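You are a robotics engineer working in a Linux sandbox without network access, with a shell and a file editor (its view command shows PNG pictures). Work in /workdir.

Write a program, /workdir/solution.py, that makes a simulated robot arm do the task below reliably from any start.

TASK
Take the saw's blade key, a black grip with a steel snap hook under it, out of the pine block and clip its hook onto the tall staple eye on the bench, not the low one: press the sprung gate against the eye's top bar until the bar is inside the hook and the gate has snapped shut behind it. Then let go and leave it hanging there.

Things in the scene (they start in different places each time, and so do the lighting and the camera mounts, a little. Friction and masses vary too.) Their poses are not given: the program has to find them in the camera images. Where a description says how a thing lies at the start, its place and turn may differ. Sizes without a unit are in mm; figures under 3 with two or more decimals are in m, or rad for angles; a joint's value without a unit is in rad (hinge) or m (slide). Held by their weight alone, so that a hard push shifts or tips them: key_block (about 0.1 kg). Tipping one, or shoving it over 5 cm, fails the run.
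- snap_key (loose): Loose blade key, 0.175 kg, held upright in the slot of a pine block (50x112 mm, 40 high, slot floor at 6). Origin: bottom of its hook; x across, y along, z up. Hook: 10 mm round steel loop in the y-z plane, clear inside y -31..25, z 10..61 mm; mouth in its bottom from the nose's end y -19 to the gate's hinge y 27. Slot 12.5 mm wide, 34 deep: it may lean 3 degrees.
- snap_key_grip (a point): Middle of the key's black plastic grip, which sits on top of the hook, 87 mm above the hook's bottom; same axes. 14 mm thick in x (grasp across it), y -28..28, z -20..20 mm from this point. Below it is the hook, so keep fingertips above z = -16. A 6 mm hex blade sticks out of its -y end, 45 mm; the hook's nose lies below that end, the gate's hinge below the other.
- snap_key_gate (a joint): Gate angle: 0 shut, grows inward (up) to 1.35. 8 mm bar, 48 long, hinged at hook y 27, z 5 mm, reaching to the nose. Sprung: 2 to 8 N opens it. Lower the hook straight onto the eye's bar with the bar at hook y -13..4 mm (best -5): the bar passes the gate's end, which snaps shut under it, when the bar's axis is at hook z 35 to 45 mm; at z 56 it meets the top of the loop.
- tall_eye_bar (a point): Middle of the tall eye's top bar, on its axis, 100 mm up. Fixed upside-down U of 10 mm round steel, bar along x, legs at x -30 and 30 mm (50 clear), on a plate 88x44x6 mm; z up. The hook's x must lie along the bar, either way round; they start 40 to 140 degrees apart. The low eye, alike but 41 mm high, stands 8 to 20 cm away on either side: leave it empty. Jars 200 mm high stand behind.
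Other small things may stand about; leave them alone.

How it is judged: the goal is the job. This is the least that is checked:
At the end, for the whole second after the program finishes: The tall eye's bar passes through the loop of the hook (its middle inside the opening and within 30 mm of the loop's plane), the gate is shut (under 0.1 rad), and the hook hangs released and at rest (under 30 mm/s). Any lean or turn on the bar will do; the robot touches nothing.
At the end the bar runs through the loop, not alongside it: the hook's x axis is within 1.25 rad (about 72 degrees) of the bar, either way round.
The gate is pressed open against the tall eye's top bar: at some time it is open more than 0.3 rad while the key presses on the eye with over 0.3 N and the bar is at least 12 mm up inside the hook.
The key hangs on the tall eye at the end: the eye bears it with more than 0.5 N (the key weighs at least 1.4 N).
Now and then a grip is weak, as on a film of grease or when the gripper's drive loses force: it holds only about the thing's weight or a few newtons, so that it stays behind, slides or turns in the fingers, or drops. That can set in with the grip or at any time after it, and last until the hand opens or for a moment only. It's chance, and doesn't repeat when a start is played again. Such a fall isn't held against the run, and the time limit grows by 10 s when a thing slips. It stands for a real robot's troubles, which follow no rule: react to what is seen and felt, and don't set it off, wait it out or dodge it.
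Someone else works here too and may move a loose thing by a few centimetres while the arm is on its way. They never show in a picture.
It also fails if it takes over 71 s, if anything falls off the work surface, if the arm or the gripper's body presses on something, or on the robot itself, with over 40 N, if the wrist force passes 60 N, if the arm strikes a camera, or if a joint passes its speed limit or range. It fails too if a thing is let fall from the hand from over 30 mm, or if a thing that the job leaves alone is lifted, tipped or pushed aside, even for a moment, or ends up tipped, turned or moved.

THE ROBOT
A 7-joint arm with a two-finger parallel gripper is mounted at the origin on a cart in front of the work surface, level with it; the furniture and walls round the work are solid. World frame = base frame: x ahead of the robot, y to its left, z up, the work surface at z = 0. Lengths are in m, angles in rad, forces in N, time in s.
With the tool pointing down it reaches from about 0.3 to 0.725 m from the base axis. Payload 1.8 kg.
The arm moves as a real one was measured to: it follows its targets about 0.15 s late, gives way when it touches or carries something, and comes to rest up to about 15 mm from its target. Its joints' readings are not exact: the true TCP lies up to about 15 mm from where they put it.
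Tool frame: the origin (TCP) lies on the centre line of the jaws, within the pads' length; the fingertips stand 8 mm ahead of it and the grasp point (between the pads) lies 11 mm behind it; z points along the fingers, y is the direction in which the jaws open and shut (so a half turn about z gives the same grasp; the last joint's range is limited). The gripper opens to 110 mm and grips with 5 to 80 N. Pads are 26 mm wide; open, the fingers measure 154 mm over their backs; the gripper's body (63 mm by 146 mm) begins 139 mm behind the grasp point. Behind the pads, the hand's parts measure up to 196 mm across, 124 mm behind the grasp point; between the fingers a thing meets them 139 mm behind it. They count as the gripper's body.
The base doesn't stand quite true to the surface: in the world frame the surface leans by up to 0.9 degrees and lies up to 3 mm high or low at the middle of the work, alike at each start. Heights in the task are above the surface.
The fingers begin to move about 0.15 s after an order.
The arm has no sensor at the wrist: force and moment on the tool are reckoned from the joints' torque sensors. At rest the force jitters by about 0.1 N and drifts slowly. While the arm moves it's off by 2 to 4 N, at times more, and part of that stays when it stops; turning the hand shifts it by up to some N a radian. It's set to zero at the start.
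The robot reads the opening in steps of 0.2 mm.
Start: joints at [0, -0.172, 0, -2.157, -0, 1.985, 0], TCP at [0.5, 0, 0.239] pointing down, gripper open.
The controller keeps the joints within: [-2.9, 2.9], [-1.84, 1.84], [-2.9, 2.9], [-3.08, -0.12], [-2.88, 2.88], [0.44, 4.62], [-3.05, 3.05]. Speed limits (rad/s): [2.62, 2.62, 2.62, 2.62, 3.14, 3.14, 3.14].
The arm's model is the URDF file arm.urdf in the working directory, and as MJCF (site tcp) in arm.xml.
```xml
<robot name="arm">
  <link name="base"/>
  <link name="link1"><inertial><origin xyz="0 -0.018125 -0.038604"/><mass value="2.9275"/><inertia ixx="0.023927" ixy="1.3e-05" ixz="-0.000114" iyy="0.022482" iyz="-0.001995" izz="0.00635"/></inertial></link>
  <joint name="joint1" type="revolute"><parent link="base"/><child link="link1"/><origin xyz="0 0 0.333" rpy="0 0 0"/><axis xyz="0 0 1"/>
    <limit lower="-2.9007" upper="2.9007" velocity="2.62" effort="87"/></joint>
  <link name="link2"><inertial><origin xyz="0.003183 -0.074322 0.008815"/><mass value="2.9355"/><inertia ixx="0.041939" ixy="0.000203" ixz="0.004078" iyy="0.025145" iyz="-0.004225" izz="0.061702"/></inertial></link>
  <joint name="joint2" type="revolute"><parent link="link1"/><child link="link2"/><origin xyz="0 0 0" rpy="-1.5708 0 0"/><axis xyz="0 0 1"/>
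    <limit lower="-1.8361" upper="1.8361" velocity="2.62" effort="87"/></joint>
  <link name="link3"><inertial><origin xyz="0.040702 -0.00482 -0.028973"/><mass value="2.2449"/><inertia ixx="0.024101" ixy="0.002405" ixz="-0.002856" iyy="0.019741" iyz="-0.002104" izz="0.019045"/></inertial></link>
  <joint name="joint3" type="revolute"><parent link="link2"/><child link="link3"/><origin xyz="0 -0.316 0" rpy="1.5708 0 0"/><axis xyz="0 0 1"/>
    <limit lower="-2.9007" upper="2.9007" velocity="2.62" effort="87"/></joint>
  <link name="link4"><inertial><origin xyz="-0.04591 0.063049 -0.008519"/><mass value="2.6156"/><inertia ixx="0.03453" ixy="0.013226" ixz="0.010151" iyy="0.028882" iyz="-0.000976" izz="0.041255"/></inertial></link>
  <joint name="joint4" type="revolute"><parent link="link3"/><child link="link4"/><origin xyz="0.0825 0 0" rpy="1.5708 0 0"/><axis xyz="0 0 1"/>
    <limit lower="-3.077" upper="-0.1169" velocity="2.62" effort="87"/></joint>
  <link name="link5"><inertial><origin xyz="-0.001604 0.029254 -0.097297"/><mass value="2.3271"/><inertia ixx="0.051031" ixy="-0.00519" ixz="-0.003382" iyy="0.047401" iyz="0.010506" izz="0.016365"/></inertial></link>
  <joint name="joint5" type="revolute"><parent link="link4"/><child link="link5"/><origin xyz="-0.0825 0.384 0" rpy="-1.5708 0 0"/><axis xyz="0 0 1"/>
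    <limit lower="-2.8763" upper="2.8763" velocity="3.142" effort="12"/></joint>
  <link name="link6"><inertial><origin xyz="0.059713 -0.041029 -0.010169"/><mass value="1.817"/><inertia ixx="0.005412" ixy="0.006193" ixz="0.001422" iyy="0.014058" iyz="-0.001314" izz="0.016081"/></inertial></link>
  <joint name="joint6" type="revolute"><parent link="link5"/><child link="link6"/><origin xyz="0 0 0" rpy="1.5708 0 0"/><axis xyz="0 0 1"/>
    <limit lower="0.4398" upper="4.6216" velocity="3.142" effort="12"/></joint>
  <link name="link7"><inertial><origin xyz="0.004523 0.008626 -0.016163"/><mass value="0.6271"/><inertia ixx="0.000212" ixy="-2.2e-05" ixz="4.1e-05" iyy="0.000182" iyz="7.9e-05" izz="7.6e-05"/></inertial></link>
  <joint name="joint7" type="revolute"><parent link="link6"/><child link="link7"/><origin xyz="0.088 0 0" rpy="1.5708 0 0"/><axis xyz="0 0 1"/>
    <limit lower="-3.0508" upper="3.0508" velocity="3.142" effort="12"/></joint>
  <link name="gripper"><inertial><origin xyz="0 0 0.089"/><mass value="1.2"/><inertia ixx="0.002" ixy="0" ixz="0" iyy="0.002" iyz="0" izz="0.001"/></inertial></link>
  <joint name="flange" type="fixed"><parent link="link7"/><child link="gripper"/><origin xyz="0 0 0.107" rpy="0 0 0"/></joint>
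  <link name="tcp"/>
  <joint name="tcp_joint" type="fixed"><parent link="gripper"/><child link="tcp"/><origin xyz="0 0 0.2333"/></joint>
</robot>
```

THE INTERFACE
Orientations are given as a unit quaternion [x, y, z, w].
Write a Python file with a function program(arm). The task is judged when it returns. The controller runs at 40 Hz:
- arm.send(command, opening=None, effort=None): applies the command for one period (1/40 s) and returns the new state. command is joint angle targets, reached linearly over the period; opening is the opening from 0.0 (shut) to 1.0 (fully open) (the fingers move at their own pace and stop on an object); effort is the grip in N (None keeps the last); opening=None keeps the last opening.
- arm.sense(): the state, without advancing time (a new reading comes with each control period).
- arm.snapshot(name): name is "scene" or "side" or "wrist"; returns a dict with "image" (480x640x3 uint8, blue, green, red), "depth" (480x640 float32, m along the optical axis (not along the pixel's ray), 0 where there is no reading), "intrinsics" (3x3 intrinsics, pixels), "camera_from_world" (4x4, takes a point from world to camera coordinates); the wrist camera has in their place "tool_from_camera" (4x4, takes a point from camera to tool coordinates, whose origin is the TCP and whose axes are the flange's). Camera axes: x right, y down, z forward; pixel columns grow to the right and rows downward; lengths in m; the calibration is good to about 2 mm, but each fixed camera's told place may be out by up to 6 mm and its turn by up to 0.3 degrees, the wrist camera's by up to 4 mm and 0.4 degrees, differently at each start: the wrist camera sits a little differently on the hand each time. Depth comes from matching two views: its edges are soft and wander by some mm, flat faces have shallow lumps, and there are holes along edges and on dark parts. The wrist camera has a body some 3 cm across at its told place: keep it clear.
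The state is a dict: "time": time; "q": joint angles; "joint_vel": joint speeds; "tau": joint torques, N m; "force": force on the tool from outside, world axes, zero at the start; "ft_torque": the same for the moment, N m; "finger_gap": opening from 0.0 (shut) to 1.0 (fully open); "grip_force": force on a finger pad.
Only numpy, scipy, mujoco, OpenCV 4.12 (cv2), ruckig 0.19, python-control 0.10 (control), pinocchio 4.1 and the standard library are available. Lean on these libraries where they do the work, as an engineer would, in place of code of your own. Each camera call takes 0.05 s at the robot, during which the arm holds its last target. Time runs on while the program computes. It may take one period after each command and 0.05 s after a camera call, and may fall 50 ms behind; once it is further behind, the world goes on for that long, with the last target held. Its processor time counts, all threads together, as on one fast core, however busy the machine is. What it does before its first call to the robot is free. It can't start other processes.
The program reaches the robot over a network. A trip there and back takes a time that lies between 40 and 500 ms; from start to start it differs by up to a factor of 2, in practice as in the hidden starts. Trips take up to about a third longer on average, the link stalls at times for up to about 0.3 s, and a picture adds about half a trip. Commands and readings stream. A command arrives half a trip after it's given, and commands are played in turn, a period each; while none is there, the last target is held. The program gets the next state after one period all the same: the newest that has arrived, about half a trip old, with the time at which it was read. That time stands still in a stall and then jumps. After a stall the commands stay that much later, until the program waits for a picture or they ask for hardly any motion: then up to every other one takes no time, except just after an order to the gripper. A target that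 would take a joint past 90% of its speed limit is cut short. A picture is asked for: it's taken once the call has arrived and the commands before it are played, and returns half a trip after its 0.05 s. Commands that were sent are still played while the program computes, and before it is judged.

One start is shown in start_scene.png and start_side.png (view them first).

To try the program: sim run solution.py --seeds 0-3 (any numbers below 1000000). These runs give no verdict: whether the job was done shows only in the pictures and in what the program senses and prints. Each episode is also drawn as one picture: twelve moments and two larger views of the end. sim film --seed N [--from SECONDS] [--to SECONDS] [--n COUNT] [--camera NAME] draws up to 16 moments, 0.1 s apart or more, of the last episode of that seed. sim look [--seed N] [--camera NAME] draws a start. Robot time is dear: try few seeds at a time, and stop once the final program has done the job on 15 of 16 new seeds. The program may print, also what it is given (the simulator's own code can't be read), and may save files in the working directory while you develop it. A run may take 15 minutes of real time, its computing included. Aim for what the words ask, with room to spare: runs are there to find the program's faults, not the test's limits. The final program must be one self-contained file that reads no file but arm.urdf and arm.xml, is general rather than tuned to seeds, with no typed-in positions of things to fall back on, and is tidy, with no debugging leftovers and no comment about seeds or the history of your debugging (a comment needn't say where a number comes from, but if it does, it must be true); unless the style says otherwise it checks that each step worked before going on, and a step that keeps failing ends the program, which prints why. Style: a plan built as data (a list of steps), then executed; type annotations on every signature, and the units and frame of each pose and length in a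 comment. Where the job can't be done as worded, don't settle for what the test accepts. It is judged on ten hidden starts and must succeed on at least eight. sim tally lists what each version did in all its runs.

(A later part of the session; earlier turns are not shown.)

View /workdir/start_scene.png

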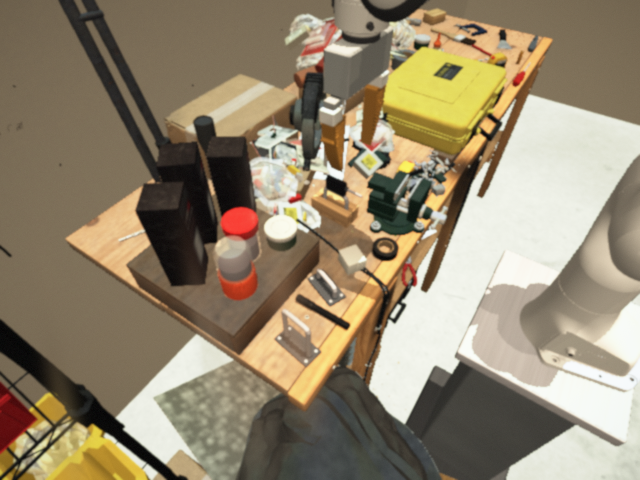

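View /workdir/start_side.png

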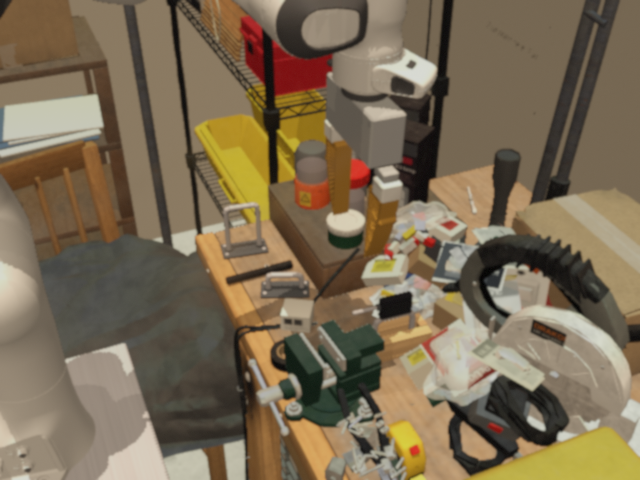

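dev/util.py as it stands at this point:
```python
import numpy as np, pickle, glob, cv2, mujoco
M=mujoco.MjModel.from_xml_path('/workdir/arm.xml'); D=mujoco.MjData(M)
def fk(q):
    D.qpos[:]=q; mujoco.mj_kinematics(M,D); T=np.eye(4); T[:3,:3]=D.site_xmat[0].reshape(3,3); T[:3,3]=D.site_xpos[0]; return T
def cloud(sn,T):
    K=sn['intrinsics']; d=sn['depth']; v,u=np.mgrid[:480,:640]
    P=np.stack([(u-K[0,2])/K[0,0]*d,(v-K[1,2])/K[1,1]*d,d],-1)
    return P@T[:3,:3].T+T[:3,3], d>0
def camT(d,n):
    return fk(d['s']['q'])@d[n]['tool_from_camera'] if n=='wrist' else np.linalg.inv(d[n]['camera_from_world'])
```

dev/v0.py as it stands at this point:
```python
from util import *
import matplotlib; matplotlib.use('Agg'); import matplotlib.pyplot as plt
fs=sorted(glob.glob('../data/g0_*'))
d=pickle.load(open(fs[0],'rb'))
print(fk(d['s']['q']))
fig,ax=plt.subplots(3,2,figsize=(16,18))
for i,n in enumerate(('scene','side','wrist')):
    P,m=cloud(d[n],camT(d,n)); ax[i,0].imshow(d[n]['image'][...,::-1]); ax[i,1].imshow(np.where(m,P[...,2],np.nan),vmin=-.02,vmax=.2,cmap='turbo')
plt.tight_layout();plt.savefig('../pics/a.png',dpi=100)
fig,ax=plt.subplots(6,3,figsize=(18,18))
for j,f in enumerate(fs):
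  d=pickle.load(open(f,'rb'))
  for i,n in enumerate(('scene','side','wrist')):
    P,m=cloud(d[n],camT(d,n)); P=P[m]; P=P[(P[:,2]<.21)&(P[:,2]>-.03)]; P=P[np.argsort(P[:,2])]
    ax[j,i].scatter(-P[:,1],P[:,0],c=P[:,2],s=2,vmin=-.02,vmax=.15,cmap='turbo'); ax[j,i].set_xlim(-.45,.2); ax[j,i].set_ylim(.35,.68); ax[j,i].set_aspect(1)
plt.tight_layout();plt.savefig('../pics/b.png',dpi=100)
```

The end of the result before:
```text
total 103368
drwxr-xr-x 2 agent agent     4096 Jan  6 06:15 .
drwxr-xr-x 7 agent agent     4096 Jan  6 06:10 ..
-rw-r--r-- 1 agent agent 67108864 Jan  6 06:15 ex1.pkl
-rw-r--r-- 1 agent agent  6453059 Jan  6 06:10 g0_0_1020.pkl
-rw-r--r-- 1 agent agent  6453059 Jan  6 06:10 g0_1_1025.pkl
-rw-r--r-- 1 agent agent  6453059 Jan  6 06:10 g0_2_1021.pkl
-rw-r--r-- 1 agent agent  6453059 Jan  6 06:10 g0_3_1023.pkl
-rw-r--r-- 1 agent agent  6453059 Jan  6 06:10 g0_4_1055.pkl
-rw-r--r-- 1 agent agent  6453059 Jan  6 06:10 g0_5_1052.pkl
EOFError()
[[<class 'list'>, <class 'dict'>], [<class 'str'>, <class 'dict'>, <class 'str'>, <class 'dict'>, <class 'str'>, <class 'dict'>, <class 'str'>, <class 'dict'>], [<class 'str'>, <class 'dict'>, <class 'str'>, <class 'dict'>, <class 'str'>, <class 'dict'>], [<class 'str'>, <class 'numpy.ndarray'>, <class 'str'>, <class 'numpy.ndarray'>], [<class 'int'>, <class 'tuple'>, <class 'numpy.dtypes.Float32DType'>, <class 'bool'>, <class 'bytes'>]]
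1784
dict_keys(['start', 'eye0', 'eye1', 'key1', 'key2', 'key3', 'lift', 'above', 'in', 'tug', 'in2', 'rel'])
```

```bash
cd /workdir; rm data/ex1.pkl; cat > dev/v1.py <<'E'
from util import *
import matplotlib; matplotlib.use('Agg'); import matplotlib.pyplot as plt
log,pics=pickle.load(open('../data/ex1b.pkl','rb'))
t=np.array([l[2]['time'] for l in log]); F=np.array([l[2]['force'] for l in log]); Tq=np.array([l[2]['ft_torque'] for l in log])
pc=np.array([fk(l[0])[:3,3] for l in log]); pm=np.array([fk(l[2]['q'])[:3,3] for l in log])
fig,ax=plt.subplots(6,1,figsize=(18,16),sharex=True)
ax[0].plot(t,pc[:,2],t,pm[:,2]); ax[1].plot(t,(pm-pc)[:,:2]*1e3); ax[1].set_ylim(-10,10);ax[2].plot(t,F); ax[3].plot(t,Tq); ax[4].plot(t,[l[2]['finger_gap']*110 for l in log],t,[l[2]['grip_force'] for l in log])
ax[5].plot(t,[1e3*(l[0]+l[1]-l[2]['q']) for l in log]); ax[5].set_ylim(-70,70); ax[5].legend(range(1,8))
for a in ax:a.grid()
plt.tight_layout();plt.savefig('../pics/a.png',dpi=100)
fig,ax=plt.subplots(4,4,figsize=(18,18))
for i,n in enumerate(['eye1','key1','key2','lift','above','in','tug','rel']):
    d=pics[n]; P,m=cloud(d['wrist'],d['wrist']['tool_from_camera'])
    a,b=ax.flat[2*i],ax.flat[2*i+1]
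    a.imshow(d['wrist']['image'][...,::-1]); b.imshow(np.where(m,P[...,2],np.nan),vmin=-.04,vmax=.16,cmap='turbo'); a.set_title(n)
    for c in (a,b): c.set_xlim(170,390); c.set_ylim(400,160)
plt.tight_layout();plt.savefig('../pics/b.png',dpi=100)
E
cd dev; python v1.py
```

View /workdir/pics/a.png

View /workdir/pics/b.png

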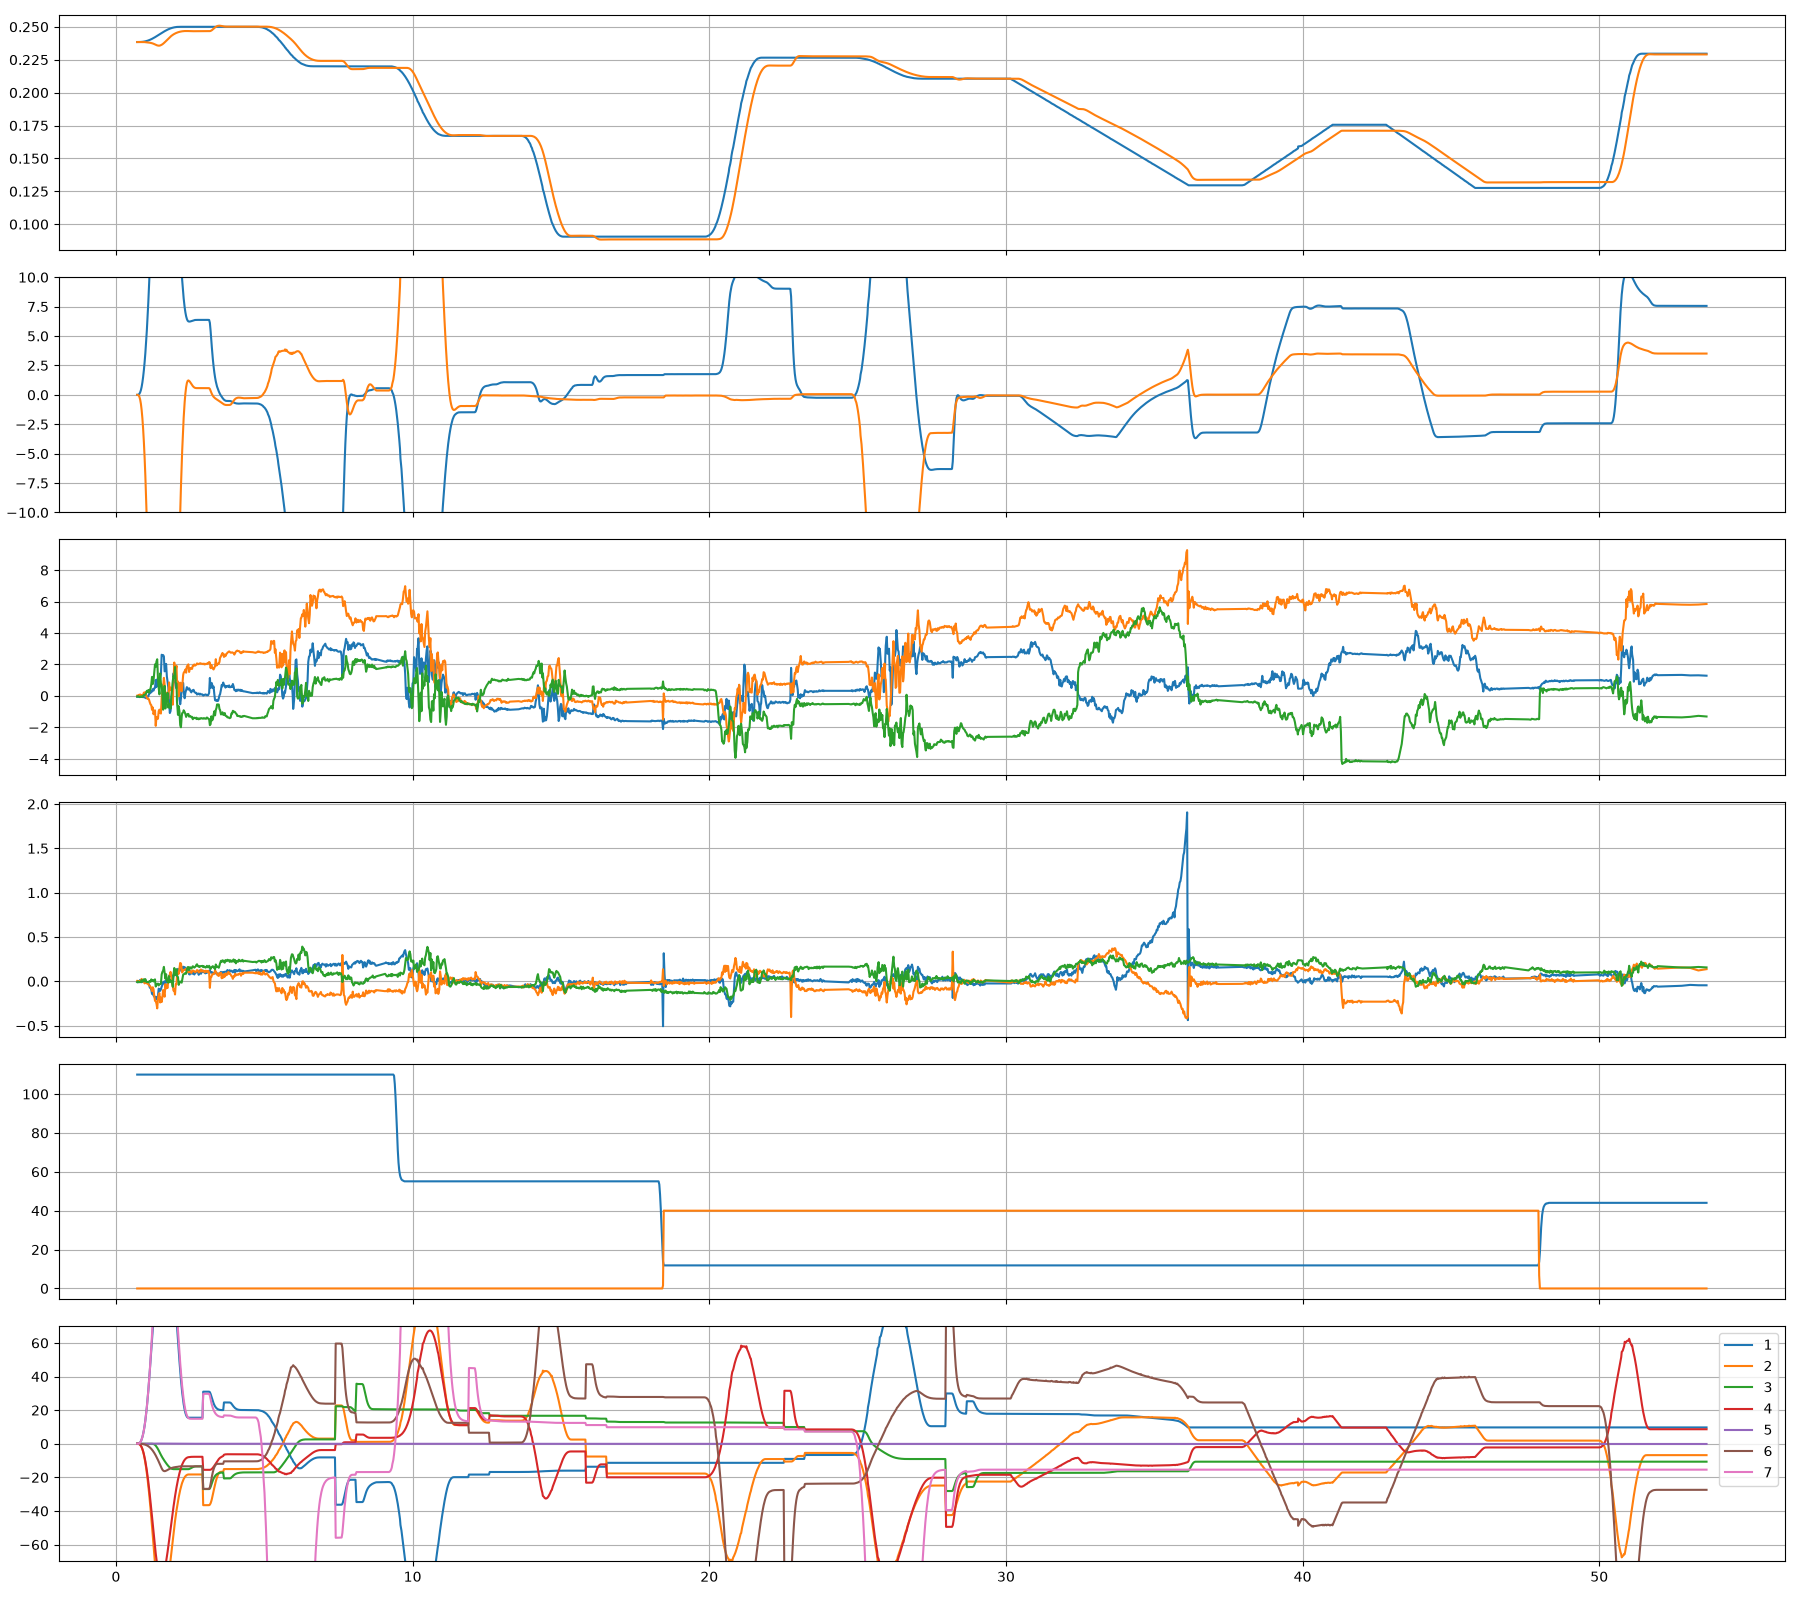

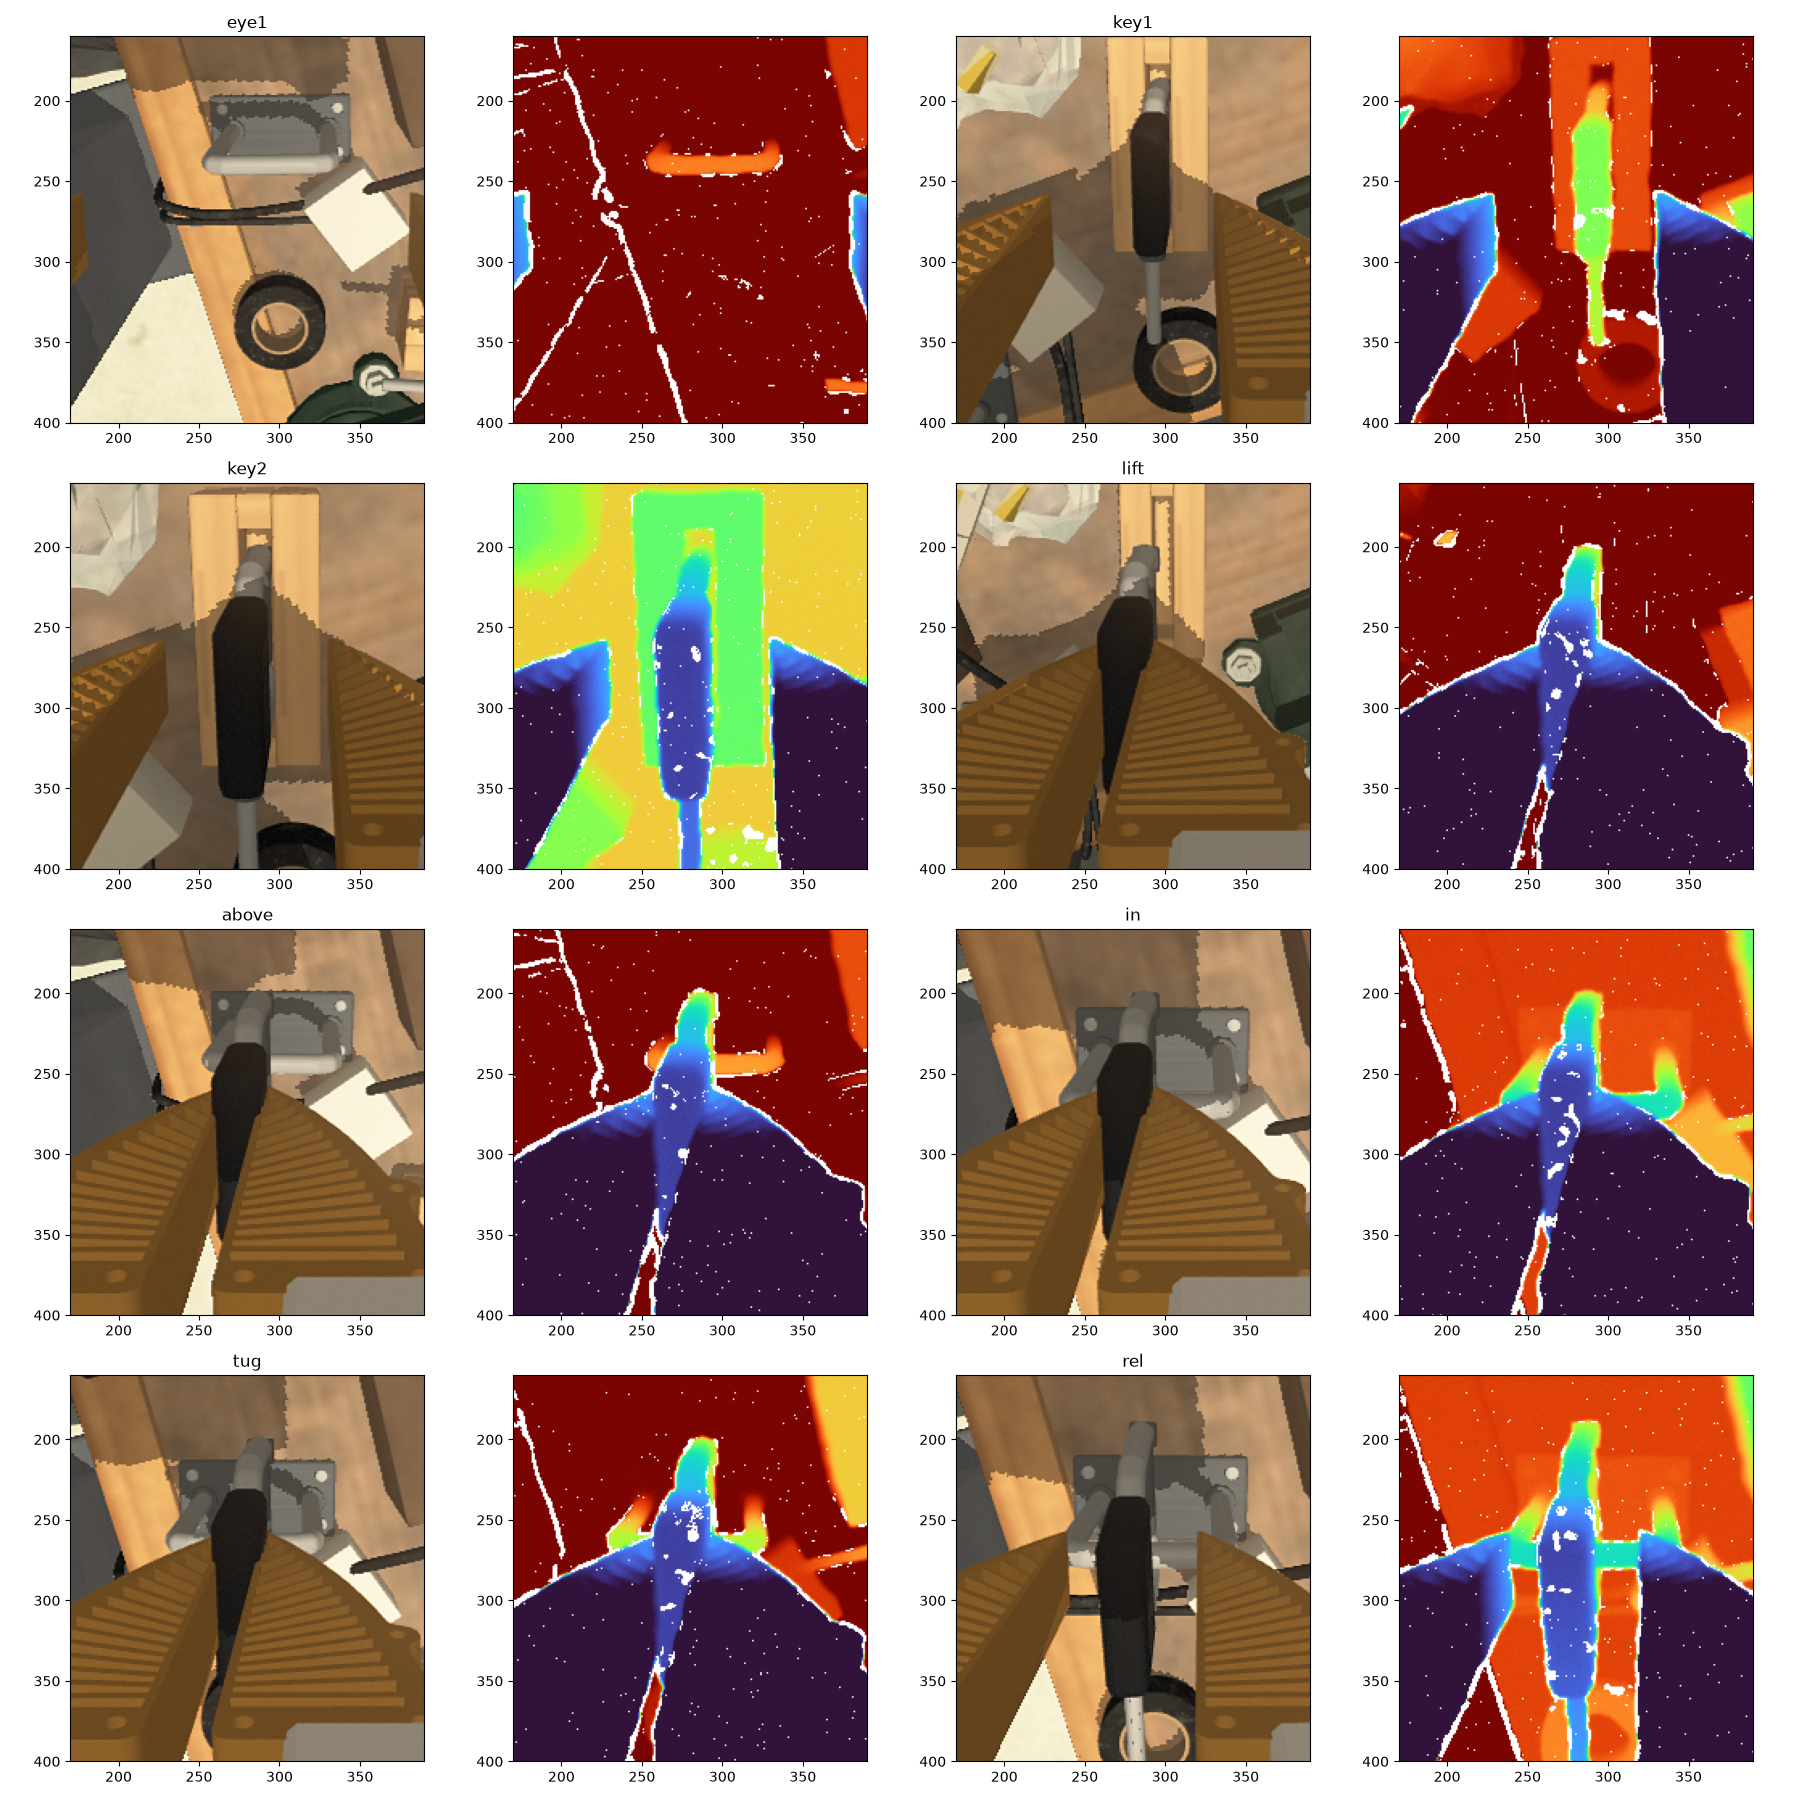

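```bash
cd /workdir; cat > dev/v2.py <<'E'
from util import *
import matplotlib; matplotlib.use('Agg'); import matplotlib.pyplot as plt
log,pics=pickle.load(open('../data/ex1b.pkl','rb'))
fig,ax=plt.subplots(3,4,figsize=(20,17))
for i,n in enumerate(['key1','key2','above','rel']):
    d=pics[n]; P,m=cloud(d['wrist'],d['wrist']['tool_from_camera']); C=d['wrist']['image'][m][:,::-1]/255; P=P[m]*1e3
    k=(abs(P[:,0]+10)<80)&(abs(P[:,1])<60)&(P[:,2]>-130)&(P[:,2]<170); P=P[k]; C=C[k]
    k=abs(P[:,1])<5
    ax[0,i].scatter(P[k,0],-P[k,2],c=C[k],s=2); ax[0,i].set_title(n); ax[0,i].set_ylim(-140,40)
    k=P[:,0]>-15
    ax[1,i].scatter(P[k,1],-P[k,2],c=C[k],s=1)
    k=(P[:,2]>-30)&(P[:,2]<[95,45,125,55][i]);ax[2,i].scatter(P[k,1],P[k,0],c=P[k,2],s=2,cmap='turbo')
for a in ax.flat:a.set_aspect(1);a.grid()
plt.tight_layout();plt.savefig('../pics/a.png',dpi=100)
E
cd dev; python v2.py; cd ..; sim film --seed 1 --from 24 --to 37 --n 4 --camera side
```

View /workdir/pics/a.png

```text
picture: /workdir/pics/part_0_1.png
```

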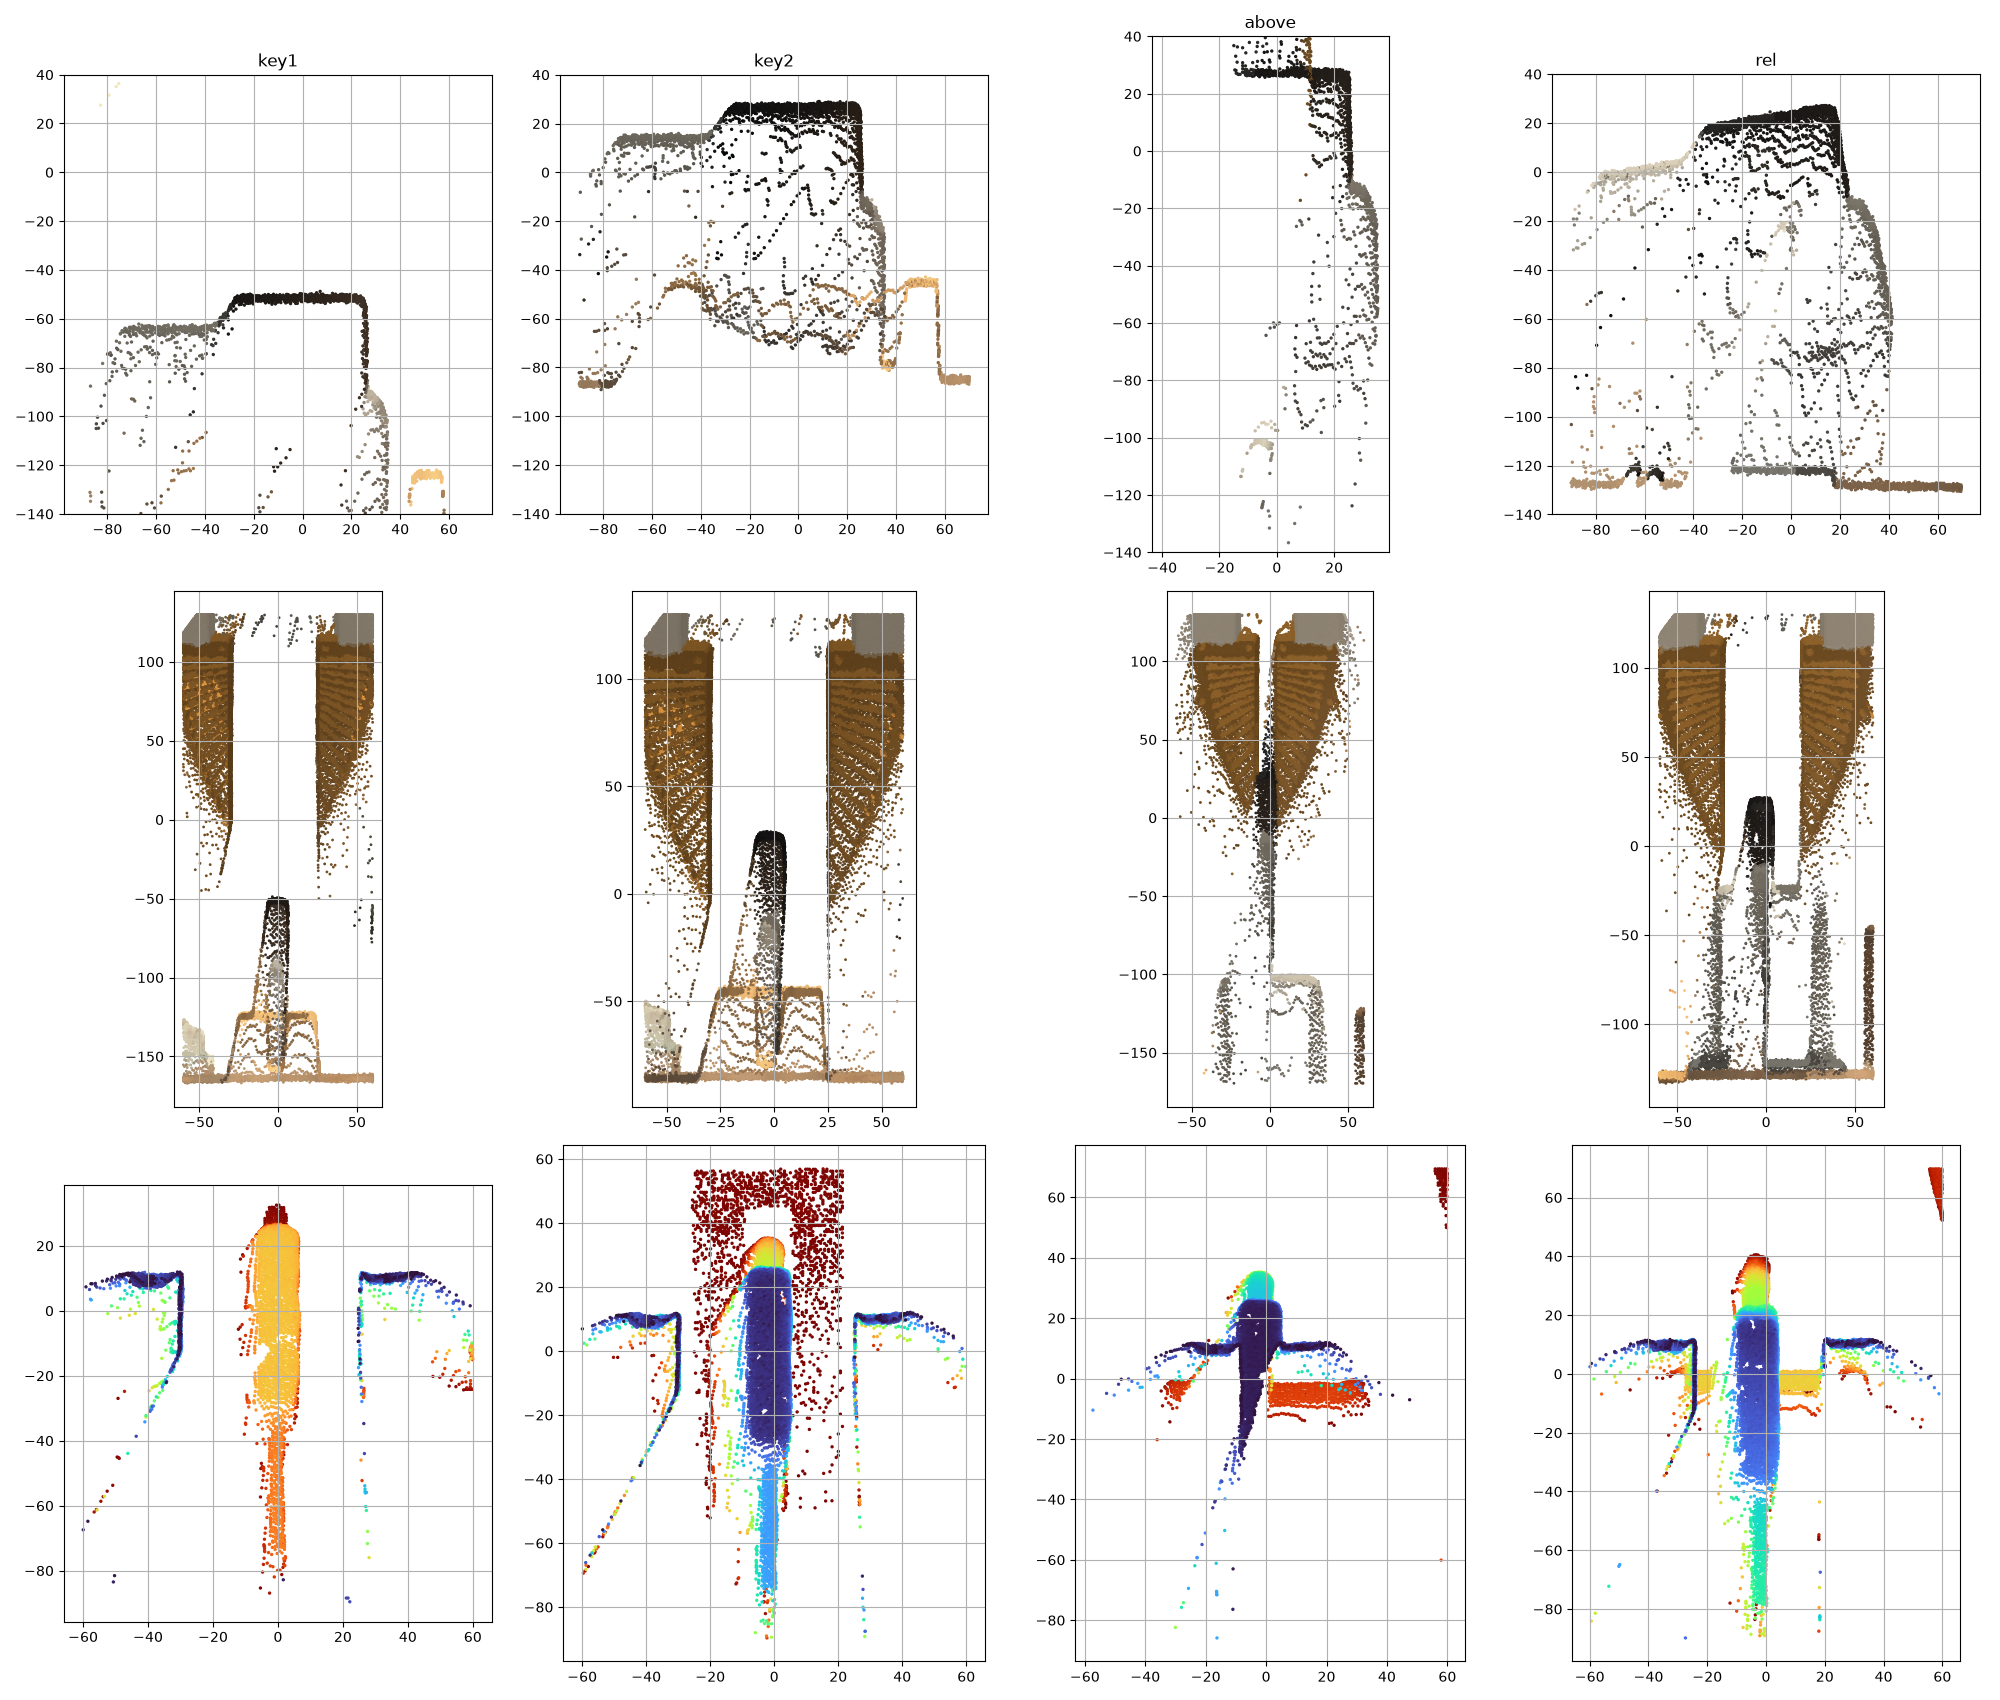

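```bash
cd /workdir; cat > dev/v3.py <<'E'
from util import *
import matplotlib; matplotlib.use('Agg'); import matplotlib.pyplot as plt
log,pics=pickle.load(open('../data/ex1b.pkl','rb'))
t=np.array([l[2]['time'] for l in log]); q=np.array([l[2]['q'] for l in log]); c=np.array([l[0]+l[1] for l in log]); v=np.array([l[2]['joint_vel'] for l in log])
def J(q):
    fk(q); mujoco.mj_comPos(M,D); J=np.zeros((6,7)); mujoco.mj_jacSite(M,D,J[:3],J[3:],0); return J
def Jf(q):
    fk(q); mujoco.mj_comPos(M,D); J=np.zeros((6,7)); mujoco.mj_jacBody(M,D,J[:3],J[3:],8); return J
fig,ax=plt.subplots(7,1,figsize=(18,18),sharex=True)
for lag,jj in ((11,Jf),):
  e=np.roll(c,lag,0)-q
  tau=np.array([(np.diag([40,30,50,25,35,25,10])+jj(a).T@np.diag([400,400,400,15,15,15])@jj(a))@b for a,b in zip(q,e)])
  for j in range(7):
    ax[j].scatter(t,tau[:,j],c=np.clip(v[:,j],-.02,.02),cmap='coolwarm',s=6); ax[j].plot(t,e[:,j]*50,'g',lw=.7); ax[j].set_ylim(-3,3); ax[j].grid()
plt.tight_layout();plt.savefig('../pics/a.png',dpi=90)
print(np.round(np.diff(t)[:60],3))
i=np.where(np.abs(np.diff(c,axis=0)).max(1)>0.012)[0]
for k in range(1,len(c)-30):
    if np.abs(c[k]-c[k-1]).max()>.01 and np.abs(c[k+1]-c[k]).max()==0:
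        j=np.abs(c[k]-c[k-1]).argmax(); print(round(t[k],2),j,np.round((q[k:k+22,j]-q[k,j])/(c[k,j]-c[k-1,j]),2))
E
cd dev; python v3.py
```

View /workdir/pics/a.png

```text
[0.025 0.025 0.025 0.025 0.025 0.025 0.025 0.025 0.025 0.025 0.025 0.025
 0.025 0.025 0.025 0.025 0.025 0.025 0.025 0.025 0.025 0.025 0.025 0.025
 0.025 0.025 0.025 0.025 0.025 0.025 0.025 0.025 0.025 0.025 0.025 0.025
 0.025 0.025 0.025 0.025 0.025 0.025 0.025 0.025 0.025 0.025 0.025 0.025
 0.025 0.025 0.025 0.025 0.025 0.017 0.033 0.025 0.025 0.025 0.025 0.025]
2.94 1 [-0.    0.   -0.   -0.   -0.   -0.   -0.   -0.    0.    0.02  0.06  0.14
  0.2   0.34  0.45  0.57  0.68  0.77  0.86  0.91  0.99  1.04]
7.41 6 [-0.    0.    0.    0.    0.    0.    0.    0.    0.    0.08  0.23  0.37
  0.51  0.63  0.73  0.82  0.89  0.94  0.98  1.01  1.03  1.04]
8.11 2 [0.   0.01 0.01 0.01 0.01 0.01 0.01 0.01 0.01 0.05 0.14 0.25 0.38 0.5
 0.6  0.69 0.76 0.81 0.84 0.87 0.89 0.9 ]
11.9 6 [0.   0.   0.   0.   0.   0.   0.   0.   0.01 0.09 0.24 0.39 0.51 0.61
 0.69 0.76 0.81 0.85 0.88 0.9  0.93 0.94]
15.85 5 [ 0.   -0.   -0.    0.    0.   -0.    0.    0.    0.    0.05  0.17  0.27
  0.45  0.56  0.66  0.73  0.79  0.84  0.87  0.9   0.91  0.93]
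16.55 1 [-0. -0.  0. -0. -0. -0. -0. -0. -0. -0. -0. -0. -0. -0. -0. -0. -0. -0.
 -0. -0. -0. -0.]
22.53 5 [-0.   -0.   -0.   -0.   -0.    0.    0.   -0.    0.    0.06  0.2   0.36
  0.51  0.64  0.75  0.83  0.89  0.93  0.96  0.98  1.    1.  ]
27.98 5 [0.   0.   0.   0.   0.   0.   0.   0.   0.   0.06 0.2  0.36 0.51 0.63
 0.72 0.8  0.85 0.88 0.91 0.92 0.94 0.95]
```

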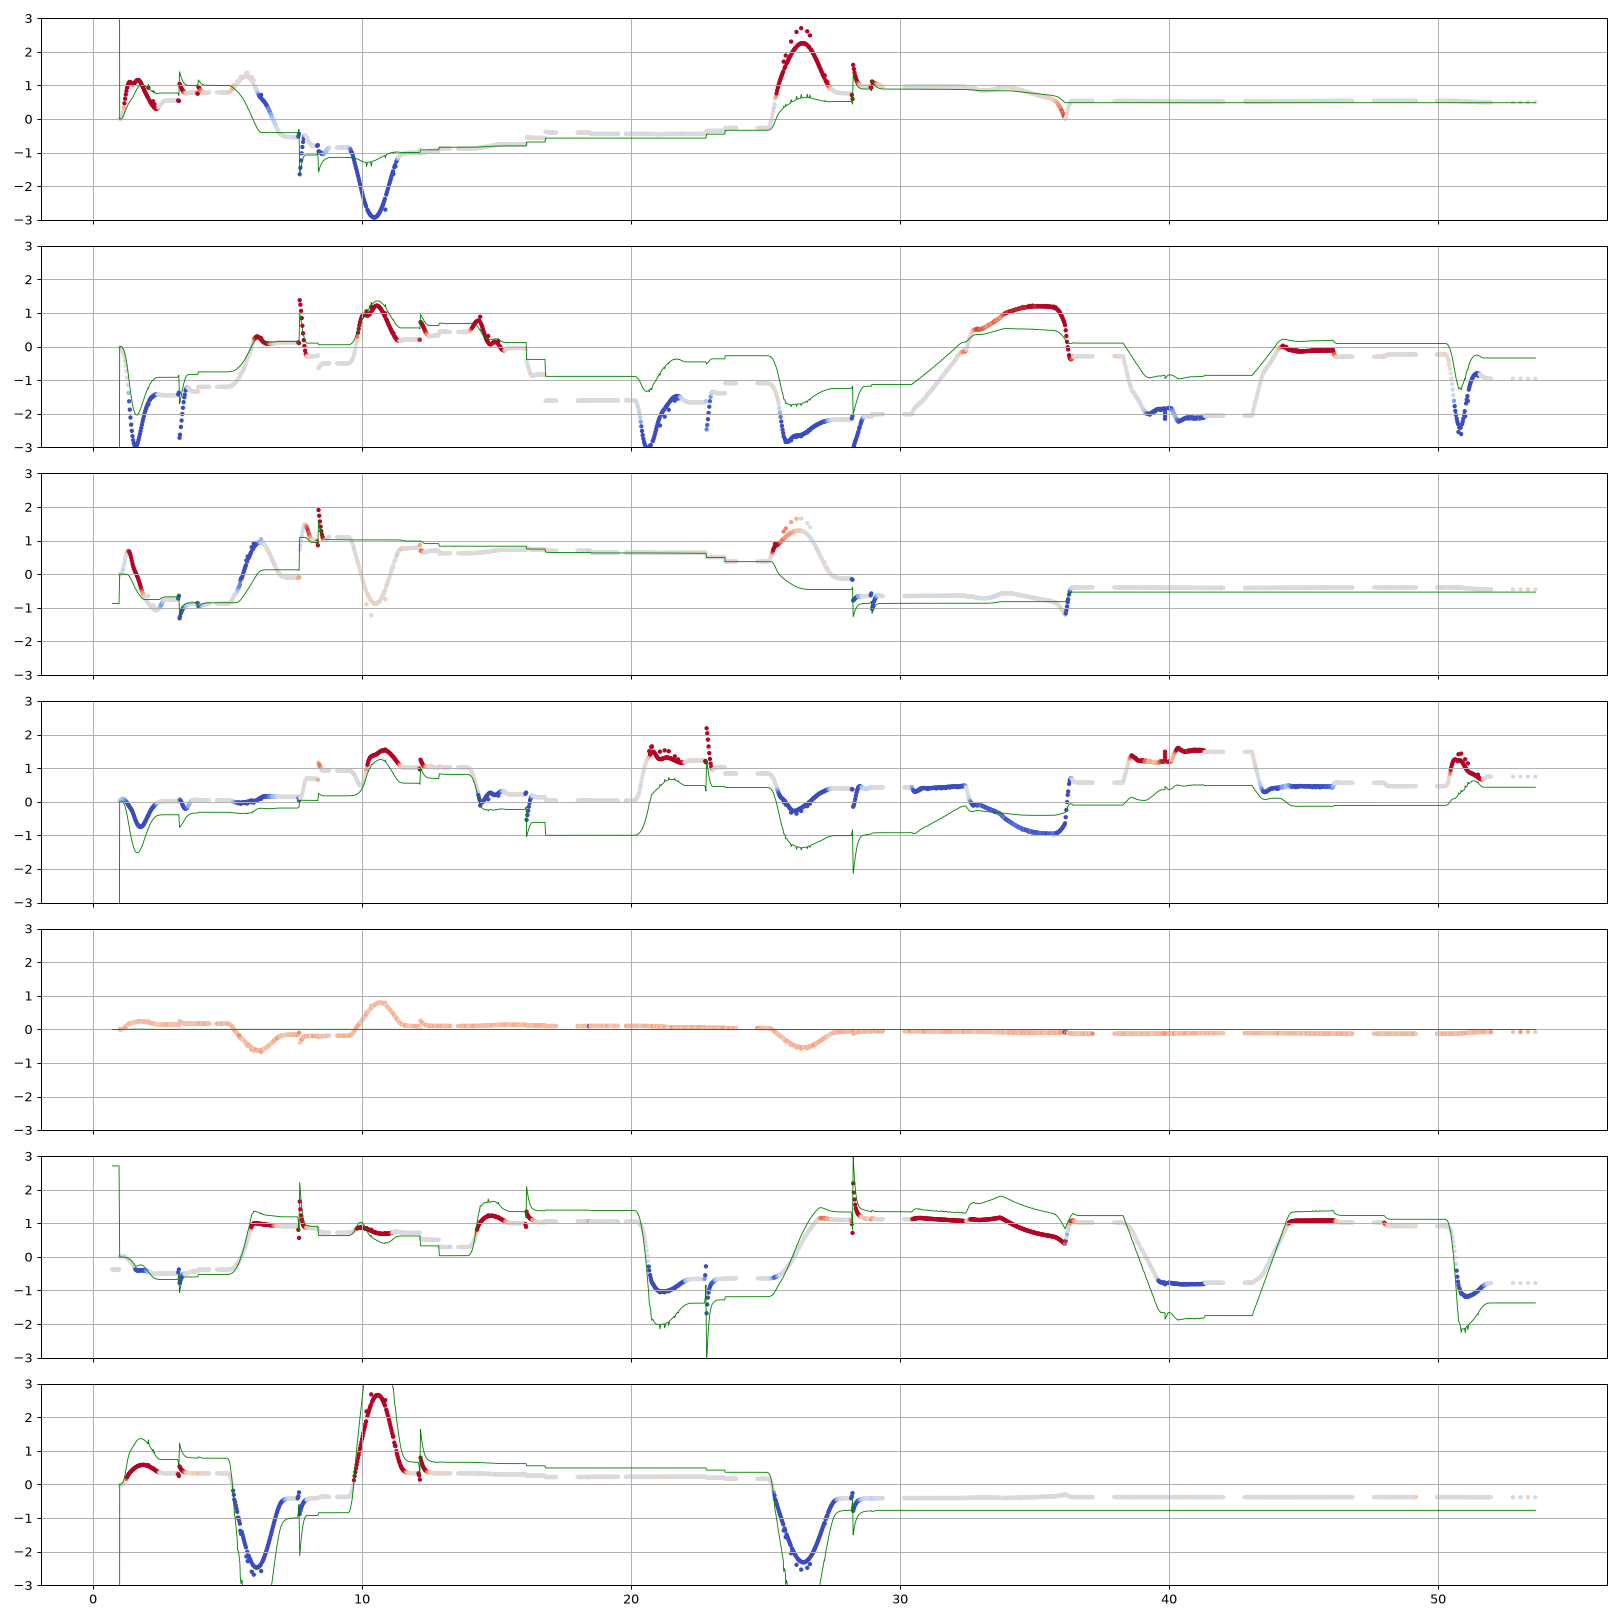

